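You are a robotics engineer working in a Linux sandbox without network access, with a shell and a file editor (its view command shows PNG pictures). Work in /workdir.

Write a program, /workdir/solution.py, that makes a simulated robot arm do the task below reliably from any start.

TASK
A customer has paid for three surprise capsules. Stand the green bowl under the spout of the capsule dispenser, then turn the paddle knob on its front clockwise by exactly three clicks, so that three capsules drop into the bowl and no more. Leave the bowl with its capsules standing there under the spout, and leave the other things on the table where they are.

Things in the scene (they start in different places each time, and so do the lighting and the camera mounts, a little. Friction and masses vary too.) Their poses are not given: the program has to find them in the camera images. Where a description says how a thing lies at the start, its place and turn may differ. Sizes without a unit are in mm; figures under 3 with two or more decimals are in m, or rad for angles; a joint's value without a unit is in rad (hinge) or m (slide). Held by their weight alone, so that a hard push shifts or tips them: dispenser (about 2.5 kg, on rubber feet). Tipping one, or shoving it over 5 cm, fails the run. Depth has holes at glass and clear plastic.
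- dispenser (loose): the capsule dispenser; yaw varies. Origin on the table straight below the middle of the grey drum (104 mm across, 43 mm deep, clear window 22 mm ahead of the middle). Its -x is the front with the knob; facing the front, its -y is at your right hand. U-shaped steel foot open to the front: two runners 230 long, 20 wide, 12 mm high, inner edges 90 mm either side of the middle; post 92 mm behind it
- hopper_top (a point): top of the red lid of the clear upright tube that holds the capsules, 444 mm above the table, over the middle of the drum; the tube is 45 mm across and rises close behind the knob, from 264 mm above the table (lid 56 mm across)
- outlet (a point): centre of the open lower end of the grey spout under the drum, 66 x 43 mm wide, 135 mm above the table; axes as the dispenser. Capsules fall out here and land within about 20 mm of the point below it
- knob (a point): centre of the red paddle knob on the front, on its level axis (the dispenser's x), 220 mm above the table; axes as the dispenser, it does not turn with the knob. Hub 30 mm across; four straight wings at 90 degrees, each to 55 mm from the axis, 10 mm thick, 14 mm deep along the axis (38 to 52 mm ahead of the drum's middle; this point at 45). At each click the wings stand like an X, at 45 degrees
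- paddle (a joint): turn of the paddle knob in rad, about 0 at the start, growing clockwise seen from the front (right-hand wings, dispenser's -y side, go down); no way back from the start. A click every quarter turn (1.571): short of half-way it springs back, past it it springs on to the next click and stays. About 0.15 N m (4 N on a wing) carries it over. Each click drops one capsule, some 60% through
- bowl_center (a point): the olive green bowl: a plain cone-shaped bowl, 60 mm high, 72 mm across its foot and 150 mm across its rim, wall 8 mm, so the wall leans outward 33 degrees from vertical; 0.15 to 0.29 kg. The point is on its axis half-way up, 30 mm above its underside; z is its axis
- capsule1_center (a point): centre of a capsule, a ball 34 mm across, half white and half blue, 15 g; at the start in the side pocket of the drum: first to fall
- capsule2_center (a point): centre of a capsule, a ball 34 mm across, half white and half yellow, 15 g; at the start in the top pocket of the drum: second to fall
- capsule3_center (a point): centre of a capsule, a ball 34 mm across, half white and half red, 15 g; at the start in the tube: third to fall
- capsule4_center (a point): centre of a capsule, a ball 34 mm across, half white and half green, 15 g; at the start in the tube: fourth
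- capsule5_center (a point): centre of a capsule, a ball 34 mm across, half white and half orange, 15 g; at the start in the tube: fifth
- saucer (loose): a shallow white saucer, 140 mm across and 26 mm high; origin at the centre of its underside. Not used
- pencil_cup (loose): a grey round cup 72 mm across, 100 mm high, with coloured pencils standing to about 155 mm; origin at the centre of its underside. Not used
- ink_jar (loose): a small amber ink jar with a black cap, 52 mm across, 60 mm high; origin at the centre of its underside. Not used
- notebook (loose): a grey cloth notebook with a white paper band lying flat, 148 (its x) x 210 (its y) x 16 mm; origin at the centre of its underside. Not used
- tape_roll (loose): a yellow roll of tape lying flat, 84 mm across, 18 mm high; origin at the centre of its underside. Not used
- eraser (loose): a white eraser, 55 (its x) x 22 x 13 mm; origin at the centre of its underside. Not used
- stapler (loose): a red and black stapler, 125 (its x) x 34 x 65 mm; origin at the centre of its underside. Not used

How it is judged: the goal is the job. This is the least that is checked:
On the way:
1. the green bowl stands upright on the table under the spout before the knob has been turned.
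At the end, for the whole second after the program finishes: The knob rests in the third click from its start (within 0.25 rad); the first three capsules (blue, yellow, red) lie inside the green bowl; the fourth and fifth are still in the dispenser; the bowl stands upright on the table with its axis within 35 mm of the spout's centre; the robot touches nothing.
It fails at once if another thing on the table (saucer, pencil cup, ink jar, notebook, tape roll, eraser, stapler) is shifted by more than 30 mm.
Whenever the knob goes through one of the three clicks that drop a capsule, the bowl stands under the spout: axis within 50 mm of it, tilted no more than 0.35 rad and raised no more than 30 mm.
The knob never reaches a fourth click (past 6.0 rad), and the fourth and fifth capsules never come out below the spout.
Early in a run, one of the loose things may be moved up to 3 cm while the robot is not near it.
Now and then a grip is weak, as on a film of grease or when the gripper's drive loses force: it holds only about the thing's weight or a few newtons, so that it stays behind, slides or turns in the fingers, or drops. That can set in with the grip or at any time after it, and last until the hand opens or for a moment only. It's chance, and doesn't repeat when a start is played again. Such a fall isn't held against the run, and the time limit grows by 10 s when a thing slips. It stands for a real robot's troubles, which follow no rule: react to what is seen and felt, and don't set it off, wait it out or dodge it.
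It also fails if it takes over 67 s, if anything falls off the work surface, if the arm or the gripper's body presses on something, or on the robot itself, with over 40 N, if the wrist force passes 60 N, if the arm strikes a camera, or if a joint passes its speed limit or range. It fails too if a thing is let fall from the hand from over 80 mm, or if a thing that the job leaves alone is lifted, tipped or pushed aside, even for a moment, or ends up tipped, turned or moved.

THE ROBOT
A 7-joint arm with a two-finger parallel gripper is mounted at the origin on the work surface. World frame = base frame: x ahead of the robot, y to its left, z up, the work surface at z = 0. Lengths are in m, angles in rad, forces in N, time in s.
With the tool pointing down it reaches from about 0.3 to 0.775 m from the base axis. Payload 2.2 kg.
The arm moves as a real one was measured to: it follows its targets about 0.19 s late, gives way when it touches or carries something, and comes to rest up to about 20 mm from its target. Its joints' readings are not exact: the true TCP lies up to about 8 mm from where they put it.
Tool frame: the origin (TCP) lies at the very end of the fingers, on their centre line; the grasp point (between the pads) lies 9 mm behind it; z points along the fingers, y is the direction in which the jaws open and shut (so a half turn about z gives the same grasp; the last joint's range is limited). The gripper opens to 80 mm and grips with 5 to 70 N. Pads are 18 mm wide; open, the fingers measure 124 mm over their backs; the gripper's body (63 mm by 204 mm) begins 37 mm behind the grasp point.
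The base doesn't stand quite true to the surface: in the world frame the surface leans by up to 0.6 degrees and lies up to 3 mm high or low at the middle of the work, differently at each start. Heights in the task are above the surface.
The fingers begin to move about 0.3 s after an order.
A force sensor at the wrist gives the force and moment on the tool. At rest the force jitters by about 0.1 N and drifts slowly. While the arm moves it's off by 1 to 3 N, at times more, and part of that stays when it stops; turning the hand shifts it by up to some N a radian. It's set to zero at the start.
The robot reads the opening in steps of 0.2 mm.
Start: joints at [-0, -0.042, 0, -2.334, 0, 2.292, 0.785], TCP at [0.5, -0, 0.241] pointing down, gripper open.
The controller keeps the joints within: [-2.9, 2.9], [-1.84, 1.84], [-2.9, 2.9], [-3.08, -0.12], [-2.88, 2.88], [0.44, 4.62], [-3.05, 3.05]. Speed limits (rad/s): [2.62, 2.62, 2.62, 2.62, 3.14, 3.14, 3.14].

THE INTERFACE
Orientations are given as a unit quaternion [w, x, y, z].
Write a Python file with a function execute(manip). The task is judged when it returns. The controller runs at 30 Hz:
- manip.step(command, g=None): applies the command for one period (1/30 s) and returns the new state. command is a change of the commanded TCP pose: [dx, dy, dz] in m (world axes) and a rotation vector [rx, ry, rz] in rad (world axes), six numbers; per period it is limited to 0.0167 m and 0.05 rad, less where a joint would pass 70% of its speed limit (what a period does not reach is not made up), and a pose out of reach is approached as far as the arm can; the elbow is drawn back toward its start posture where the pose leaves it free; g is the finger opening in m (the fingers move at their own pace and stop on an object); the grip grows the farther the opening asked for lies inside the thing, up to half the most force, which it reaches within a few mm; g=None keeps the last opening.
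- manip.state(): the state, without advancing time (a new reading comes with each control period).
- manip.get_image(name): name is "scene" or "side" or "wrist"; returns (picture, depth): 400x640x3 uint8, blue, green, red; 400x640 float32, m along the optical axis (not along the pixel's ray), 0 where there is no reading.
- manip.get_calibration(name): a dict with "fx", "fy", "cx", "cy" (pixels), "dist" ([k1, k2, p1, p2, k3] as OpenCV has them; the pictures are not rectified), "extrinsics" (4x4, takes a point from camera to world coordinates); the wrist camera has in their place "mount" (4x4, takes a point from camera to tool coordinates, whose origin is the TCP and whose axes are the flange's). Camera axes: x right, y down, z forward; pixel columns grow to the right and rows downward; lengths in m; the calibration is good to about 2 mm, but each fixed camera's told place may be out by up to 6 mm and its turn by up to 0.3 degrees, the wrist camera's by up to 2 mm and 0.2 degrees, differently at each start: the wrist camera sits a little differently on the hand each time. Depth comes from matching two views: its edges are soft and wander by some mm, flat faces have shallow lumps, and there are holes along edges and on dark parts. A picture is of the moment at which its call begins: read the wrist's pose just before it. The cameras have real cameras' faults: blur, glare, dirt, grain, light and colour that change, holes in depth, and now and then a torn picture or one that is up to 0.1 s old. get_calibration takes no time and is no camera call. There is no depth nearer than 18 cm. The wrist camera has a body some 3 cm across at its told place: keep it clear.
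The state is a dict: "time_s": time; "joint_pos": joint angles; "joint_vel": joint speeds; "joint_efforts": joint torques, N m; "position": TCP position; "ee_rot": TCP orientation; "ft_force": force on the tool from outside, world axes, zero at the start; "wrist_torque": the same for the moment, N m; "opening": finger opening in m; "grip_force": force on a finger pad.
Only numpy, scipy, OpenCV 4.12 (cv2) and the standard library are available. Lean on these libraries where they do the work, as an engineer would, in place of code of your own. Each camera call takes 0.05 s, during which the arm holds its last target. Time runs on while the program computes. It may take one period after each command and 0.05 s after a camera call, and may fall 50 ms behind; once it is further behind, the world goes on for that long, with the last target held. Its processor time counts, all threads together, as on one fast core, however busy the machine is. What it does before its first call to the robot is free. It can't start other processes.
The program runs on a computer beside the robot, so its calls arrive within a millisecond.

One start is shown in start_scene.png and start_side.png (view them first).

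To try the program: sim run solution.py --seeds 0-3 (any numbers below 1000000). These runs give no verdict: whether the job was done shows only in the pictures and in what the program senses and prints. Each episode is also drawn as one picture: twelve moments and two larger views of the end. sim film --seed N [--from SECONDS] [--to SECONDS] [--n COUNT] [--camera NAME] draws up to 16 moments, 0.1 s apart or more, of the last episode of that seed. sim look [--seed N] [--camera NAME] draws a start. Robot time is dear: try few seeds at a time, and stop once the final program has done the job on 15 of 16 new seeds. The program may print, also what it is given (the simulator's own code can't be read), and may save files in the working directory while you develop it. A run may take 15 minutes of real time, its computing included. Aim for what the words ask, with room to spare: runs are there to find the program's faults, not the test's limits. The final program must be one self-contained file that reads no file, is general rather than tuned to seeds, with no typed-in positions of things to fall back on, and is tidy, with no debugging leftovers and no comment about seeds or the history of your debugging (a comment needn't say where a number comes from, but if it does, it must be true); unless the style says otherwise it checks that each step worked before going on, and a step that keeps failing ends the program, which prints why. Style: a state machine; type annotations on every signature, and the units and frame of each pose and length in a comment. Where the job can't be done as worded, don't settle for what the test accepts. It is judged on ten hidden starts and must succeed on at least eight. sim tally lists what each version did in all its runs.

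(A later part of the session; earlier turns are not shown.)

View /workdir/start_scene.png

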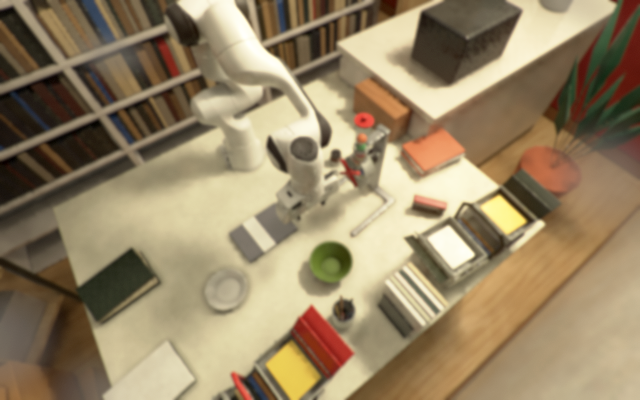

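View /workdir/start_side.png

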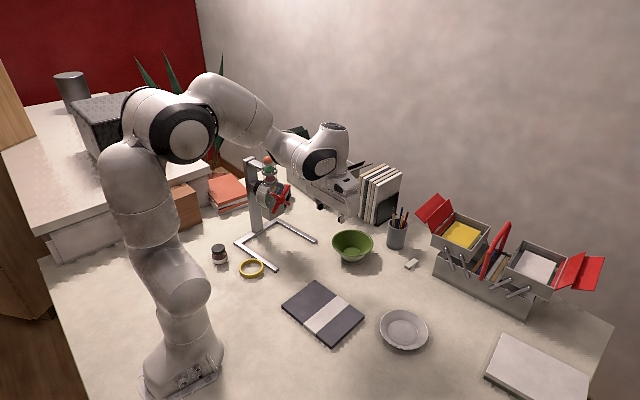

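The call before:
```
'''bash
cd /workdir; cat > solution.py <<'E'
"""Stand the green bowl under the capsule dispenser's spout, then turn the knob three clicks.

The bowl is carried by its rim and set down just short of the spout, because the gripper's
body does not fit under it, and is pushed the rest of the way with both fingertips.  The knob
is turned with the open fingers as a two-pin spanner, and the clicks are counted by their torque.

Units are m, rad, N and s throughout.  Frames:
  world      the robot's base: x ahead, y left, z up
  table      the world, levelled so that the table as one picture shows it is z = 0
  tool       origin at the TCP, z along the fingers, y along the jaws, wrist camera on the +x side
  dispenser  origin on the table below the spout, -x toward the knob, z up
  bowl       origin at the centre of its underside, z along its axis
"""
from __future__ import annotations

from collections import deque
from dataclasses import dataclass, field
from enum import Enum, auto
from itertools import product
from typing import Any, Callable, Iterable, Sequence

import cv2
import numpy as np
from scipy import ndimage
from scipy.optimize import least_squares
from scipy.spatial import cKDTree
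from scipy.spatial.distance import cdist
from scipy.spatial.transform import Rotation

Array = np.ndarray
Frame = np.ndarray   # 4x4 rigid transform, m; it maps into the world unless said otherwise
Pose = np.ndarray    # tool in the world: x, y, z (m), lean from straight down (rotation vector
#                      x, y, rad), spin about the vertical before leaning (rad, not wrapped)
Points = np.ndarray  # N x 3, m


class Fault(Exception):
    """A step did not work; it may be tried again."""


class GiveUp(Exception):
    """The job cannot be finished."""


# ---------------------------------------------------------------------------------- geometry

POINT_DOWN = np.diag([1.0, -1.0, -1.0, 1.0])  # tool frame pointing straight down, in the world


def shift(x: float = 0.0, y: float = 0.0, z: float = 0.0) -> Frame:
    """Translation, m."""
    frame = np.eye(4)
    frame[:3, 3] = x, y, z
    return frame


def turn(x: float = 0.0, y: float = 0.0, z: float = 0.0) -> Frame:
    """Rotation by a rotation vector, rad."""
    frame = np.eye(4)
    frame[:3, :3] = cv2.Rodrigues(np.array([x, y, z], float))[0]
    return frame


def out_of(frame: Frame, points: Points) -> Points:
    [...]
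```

```text
0 0 [0.4733 0.2885 1.7203] 99 [0.4742 0.0578] (array([ 9.3, -1. , -6.9]), 1175) (array([ 0.4833,  0.0512, -0.0011]), 0.012) [0.04 0.07 0.16 0.03 0.05 0.02]
0 1 [0.474  0.2879 1.7319] 99 [0.4798 0.0544] (array([  4.2,  -6. , -23.1]), 933) (array([ 0.4773,  0.0459, -0.0008]), 0.008) [0.03 0.03 0.08 0.02 0.06 0.02]
1 0 [0.4607 0.1795 1.1477] 66 [ 0.4696 -0.3741] (array([ 8.2, -0.2,  7.7]), 934) None [0.03 0.03 0.1  0.02 0.09 0.  ]
1 1 [0.4614 0.1795 1.1552] 66 [ 0.4697 -0.3752] (array([ 1.1, -5.9, -5.4]), 887) None [0.03 0.04 0.14 0.02 0.07 0.  ]
2 0 [0.6098 0.1212 1.1544] 66 [ 0.4984 -0.1849] (array([ 8.7, -8.7, -3.8]), 959) (array([ 0.4972, -0.195 , -0.0006]), 0.012) [0.04 0.05 0.17 0.03 0.08 0.04]
2 1 [0.6115 0.1209 1.1654] 67 [ 0.5118 -0.1758] (array([  0. , -16.6, -12.8]), 480) (array([ 0.5039, -0.1369,  0.0283]), 0.94) [0.03 0.04 0.16 0.03 0.07 0.11]
3 0 [0.4826 0.1732 1.5624] 90 [ 0.5869 -0.4064] (array([ 4.5, -1.7, 15.6]), 995) None [0.03 0.05 0.17 0.03 0.06 0.  ]
3 1 [0.483  0.1733 1.5668] 90 [ 0.5871 -0.4068] (array([-0.9, -8.3, 12.6]), 1147) None [0.03 0.03 0.15 0.02 0.08 0.  ]
4 0 [0.5889 0.2115 1.2931] 74 [ 0.428  -0.2645] (array([12.6, -2.1, -1.3]), 931) (array([ 0.4364, -0.2667, -0.0001]), 0.013) [0.04 0.04 0.11 0.02 0.06 0.03]
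4 1 [0.5886 0.2117 1.2815] 73 [ 0.4312 -0.2636] (array([ 7.5, -8.2, 11.3]), 541) None [0.03 0.03 0.11 0.02 0.09 0.  ]
5 0 [0.5166 0.2043 1.6782] 96 [ 0.6004 -0.1423] (array([ 10.1,  -2.3, -11.4]), 615) (array([ 0.6074, -0.1457, -0.0002]), 0.01) [0.03 0.03 0.12 0.02 0.05 0.04]
5 1 [0.5161 0.2036 1.6701] 96 [ 0.6009 -0.1432] (array([  6.1,  -6.6, -12.8]), 1100) (array([ 0.5145, -0.1357,  0.0555]), 0.199) [0.03 0.03 0.11 0.02 0.08 0.03]
6 0 [0.476  0.2284 1.361 ] 78 [ 0.5606 -0.2469] (array([ 4.9, -3.5, -3.6]), 1035) (array([ 0.5601, -0.2512, -0.0001]), 0.004) [0.03 0.04 0.16 0.03 0.08 0.05]
6 1 [0.4764 0.2278 1.3611] 78 [ 0.5624 -0.2484] (array([-0.5, -9.5, -4.3]), 873) None [0.03 0.04 0.16 0.03 0.09 0.  ]
7 0 [0.5163 0.3418 1.5735] 90 [ 0.589  -0.0021] (array([  10.4, -139.3,  -22.2]), 398) (array([ 0.5963, -0.0093, -0.0004]), 0.005) [0.03 0.05 0.16 0.03 0.17 0.04]
7 1 [0.5155 0.3265 1.611 ] 92 [ 0.2365 -0.6193] (array([  6.4,   4.5, -16. ]), 808) (array([ 0.5299, -0.0088,  0.0399]), 0.956) [0.03 0.05 0.2  0.03 0.11 0.11]
8 0 [0.5139 0.2658 1.8745] 107 [ 0.4497 -0.3648] (array([ 4.9,  5. , -8.3]), 875) None [0.03 0.04 0.19 0.03 0.11 0.  ]
8 1 [0.5183 0.2534 1.8797] 108 [ 0.4638 -0.3618] (array([ -4. ,  10.3, -15.3]), 826) None [0.03 0.04 0.12 0.03 0.07 0.  ]
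9 0 [0.4889 0.2872 2.3308] 134 [0.5302 0.0488] (array([14.8, -7.6, -6. ]), 874) (array([ 0.5418,  0.0383, -0.0005]), 0.006) [0.03 0.05 0.18 0.03 0.15 0.04]
9 1 [0.4884 0.2868 2.3173] 133 [0.5487 0.0566] (array([ 10.8, -14.4,  -1.6]), 1115) (array([ 0.5408, -0.0189,  0.0301]), 1.006) [0.03 0.04 0.19 0.03 0.1  0.07]
10 0 [0.4725 0.2742 1.0289] 59 [ 0.4775 -0.2457] (array([ 5.4, -2.3, -5.7]), 797) (array([ 0.4788, -0.2528, -0.0003]), 0.007) [0.04 0.04 0.13 0.03 0.07 0.03]
10 1 [0.4732 0.2748 1.026 ] 59 [ 0.477  -0.2462] (array([  0.1,  -8.4, -12.6]), 1148) None [0.03 0.04 0.13 0.03 0.1  0.  ]
11 0 [0.4089 0.1942 1.2485] 72 [ 0.4995 -0.0452] (array([ 11.5,  -3.8, -14.1]), 1167) (array([ 0.5061, -0.0496, -0.0011]), 0.012) [0.03 0.04 0.14 0.03 0.1  0.03]
11 1 [0.4082 0.1937 1.2413] 71 [ 0.4994 -0.045 ] (array([  5.5,  -8.2, -13.3]), 1114) (array([ 0.5   , -0.0561, -0.0008]), 0.011) [0.03 0.04 0.14 0.02 0.09 0.03]
```

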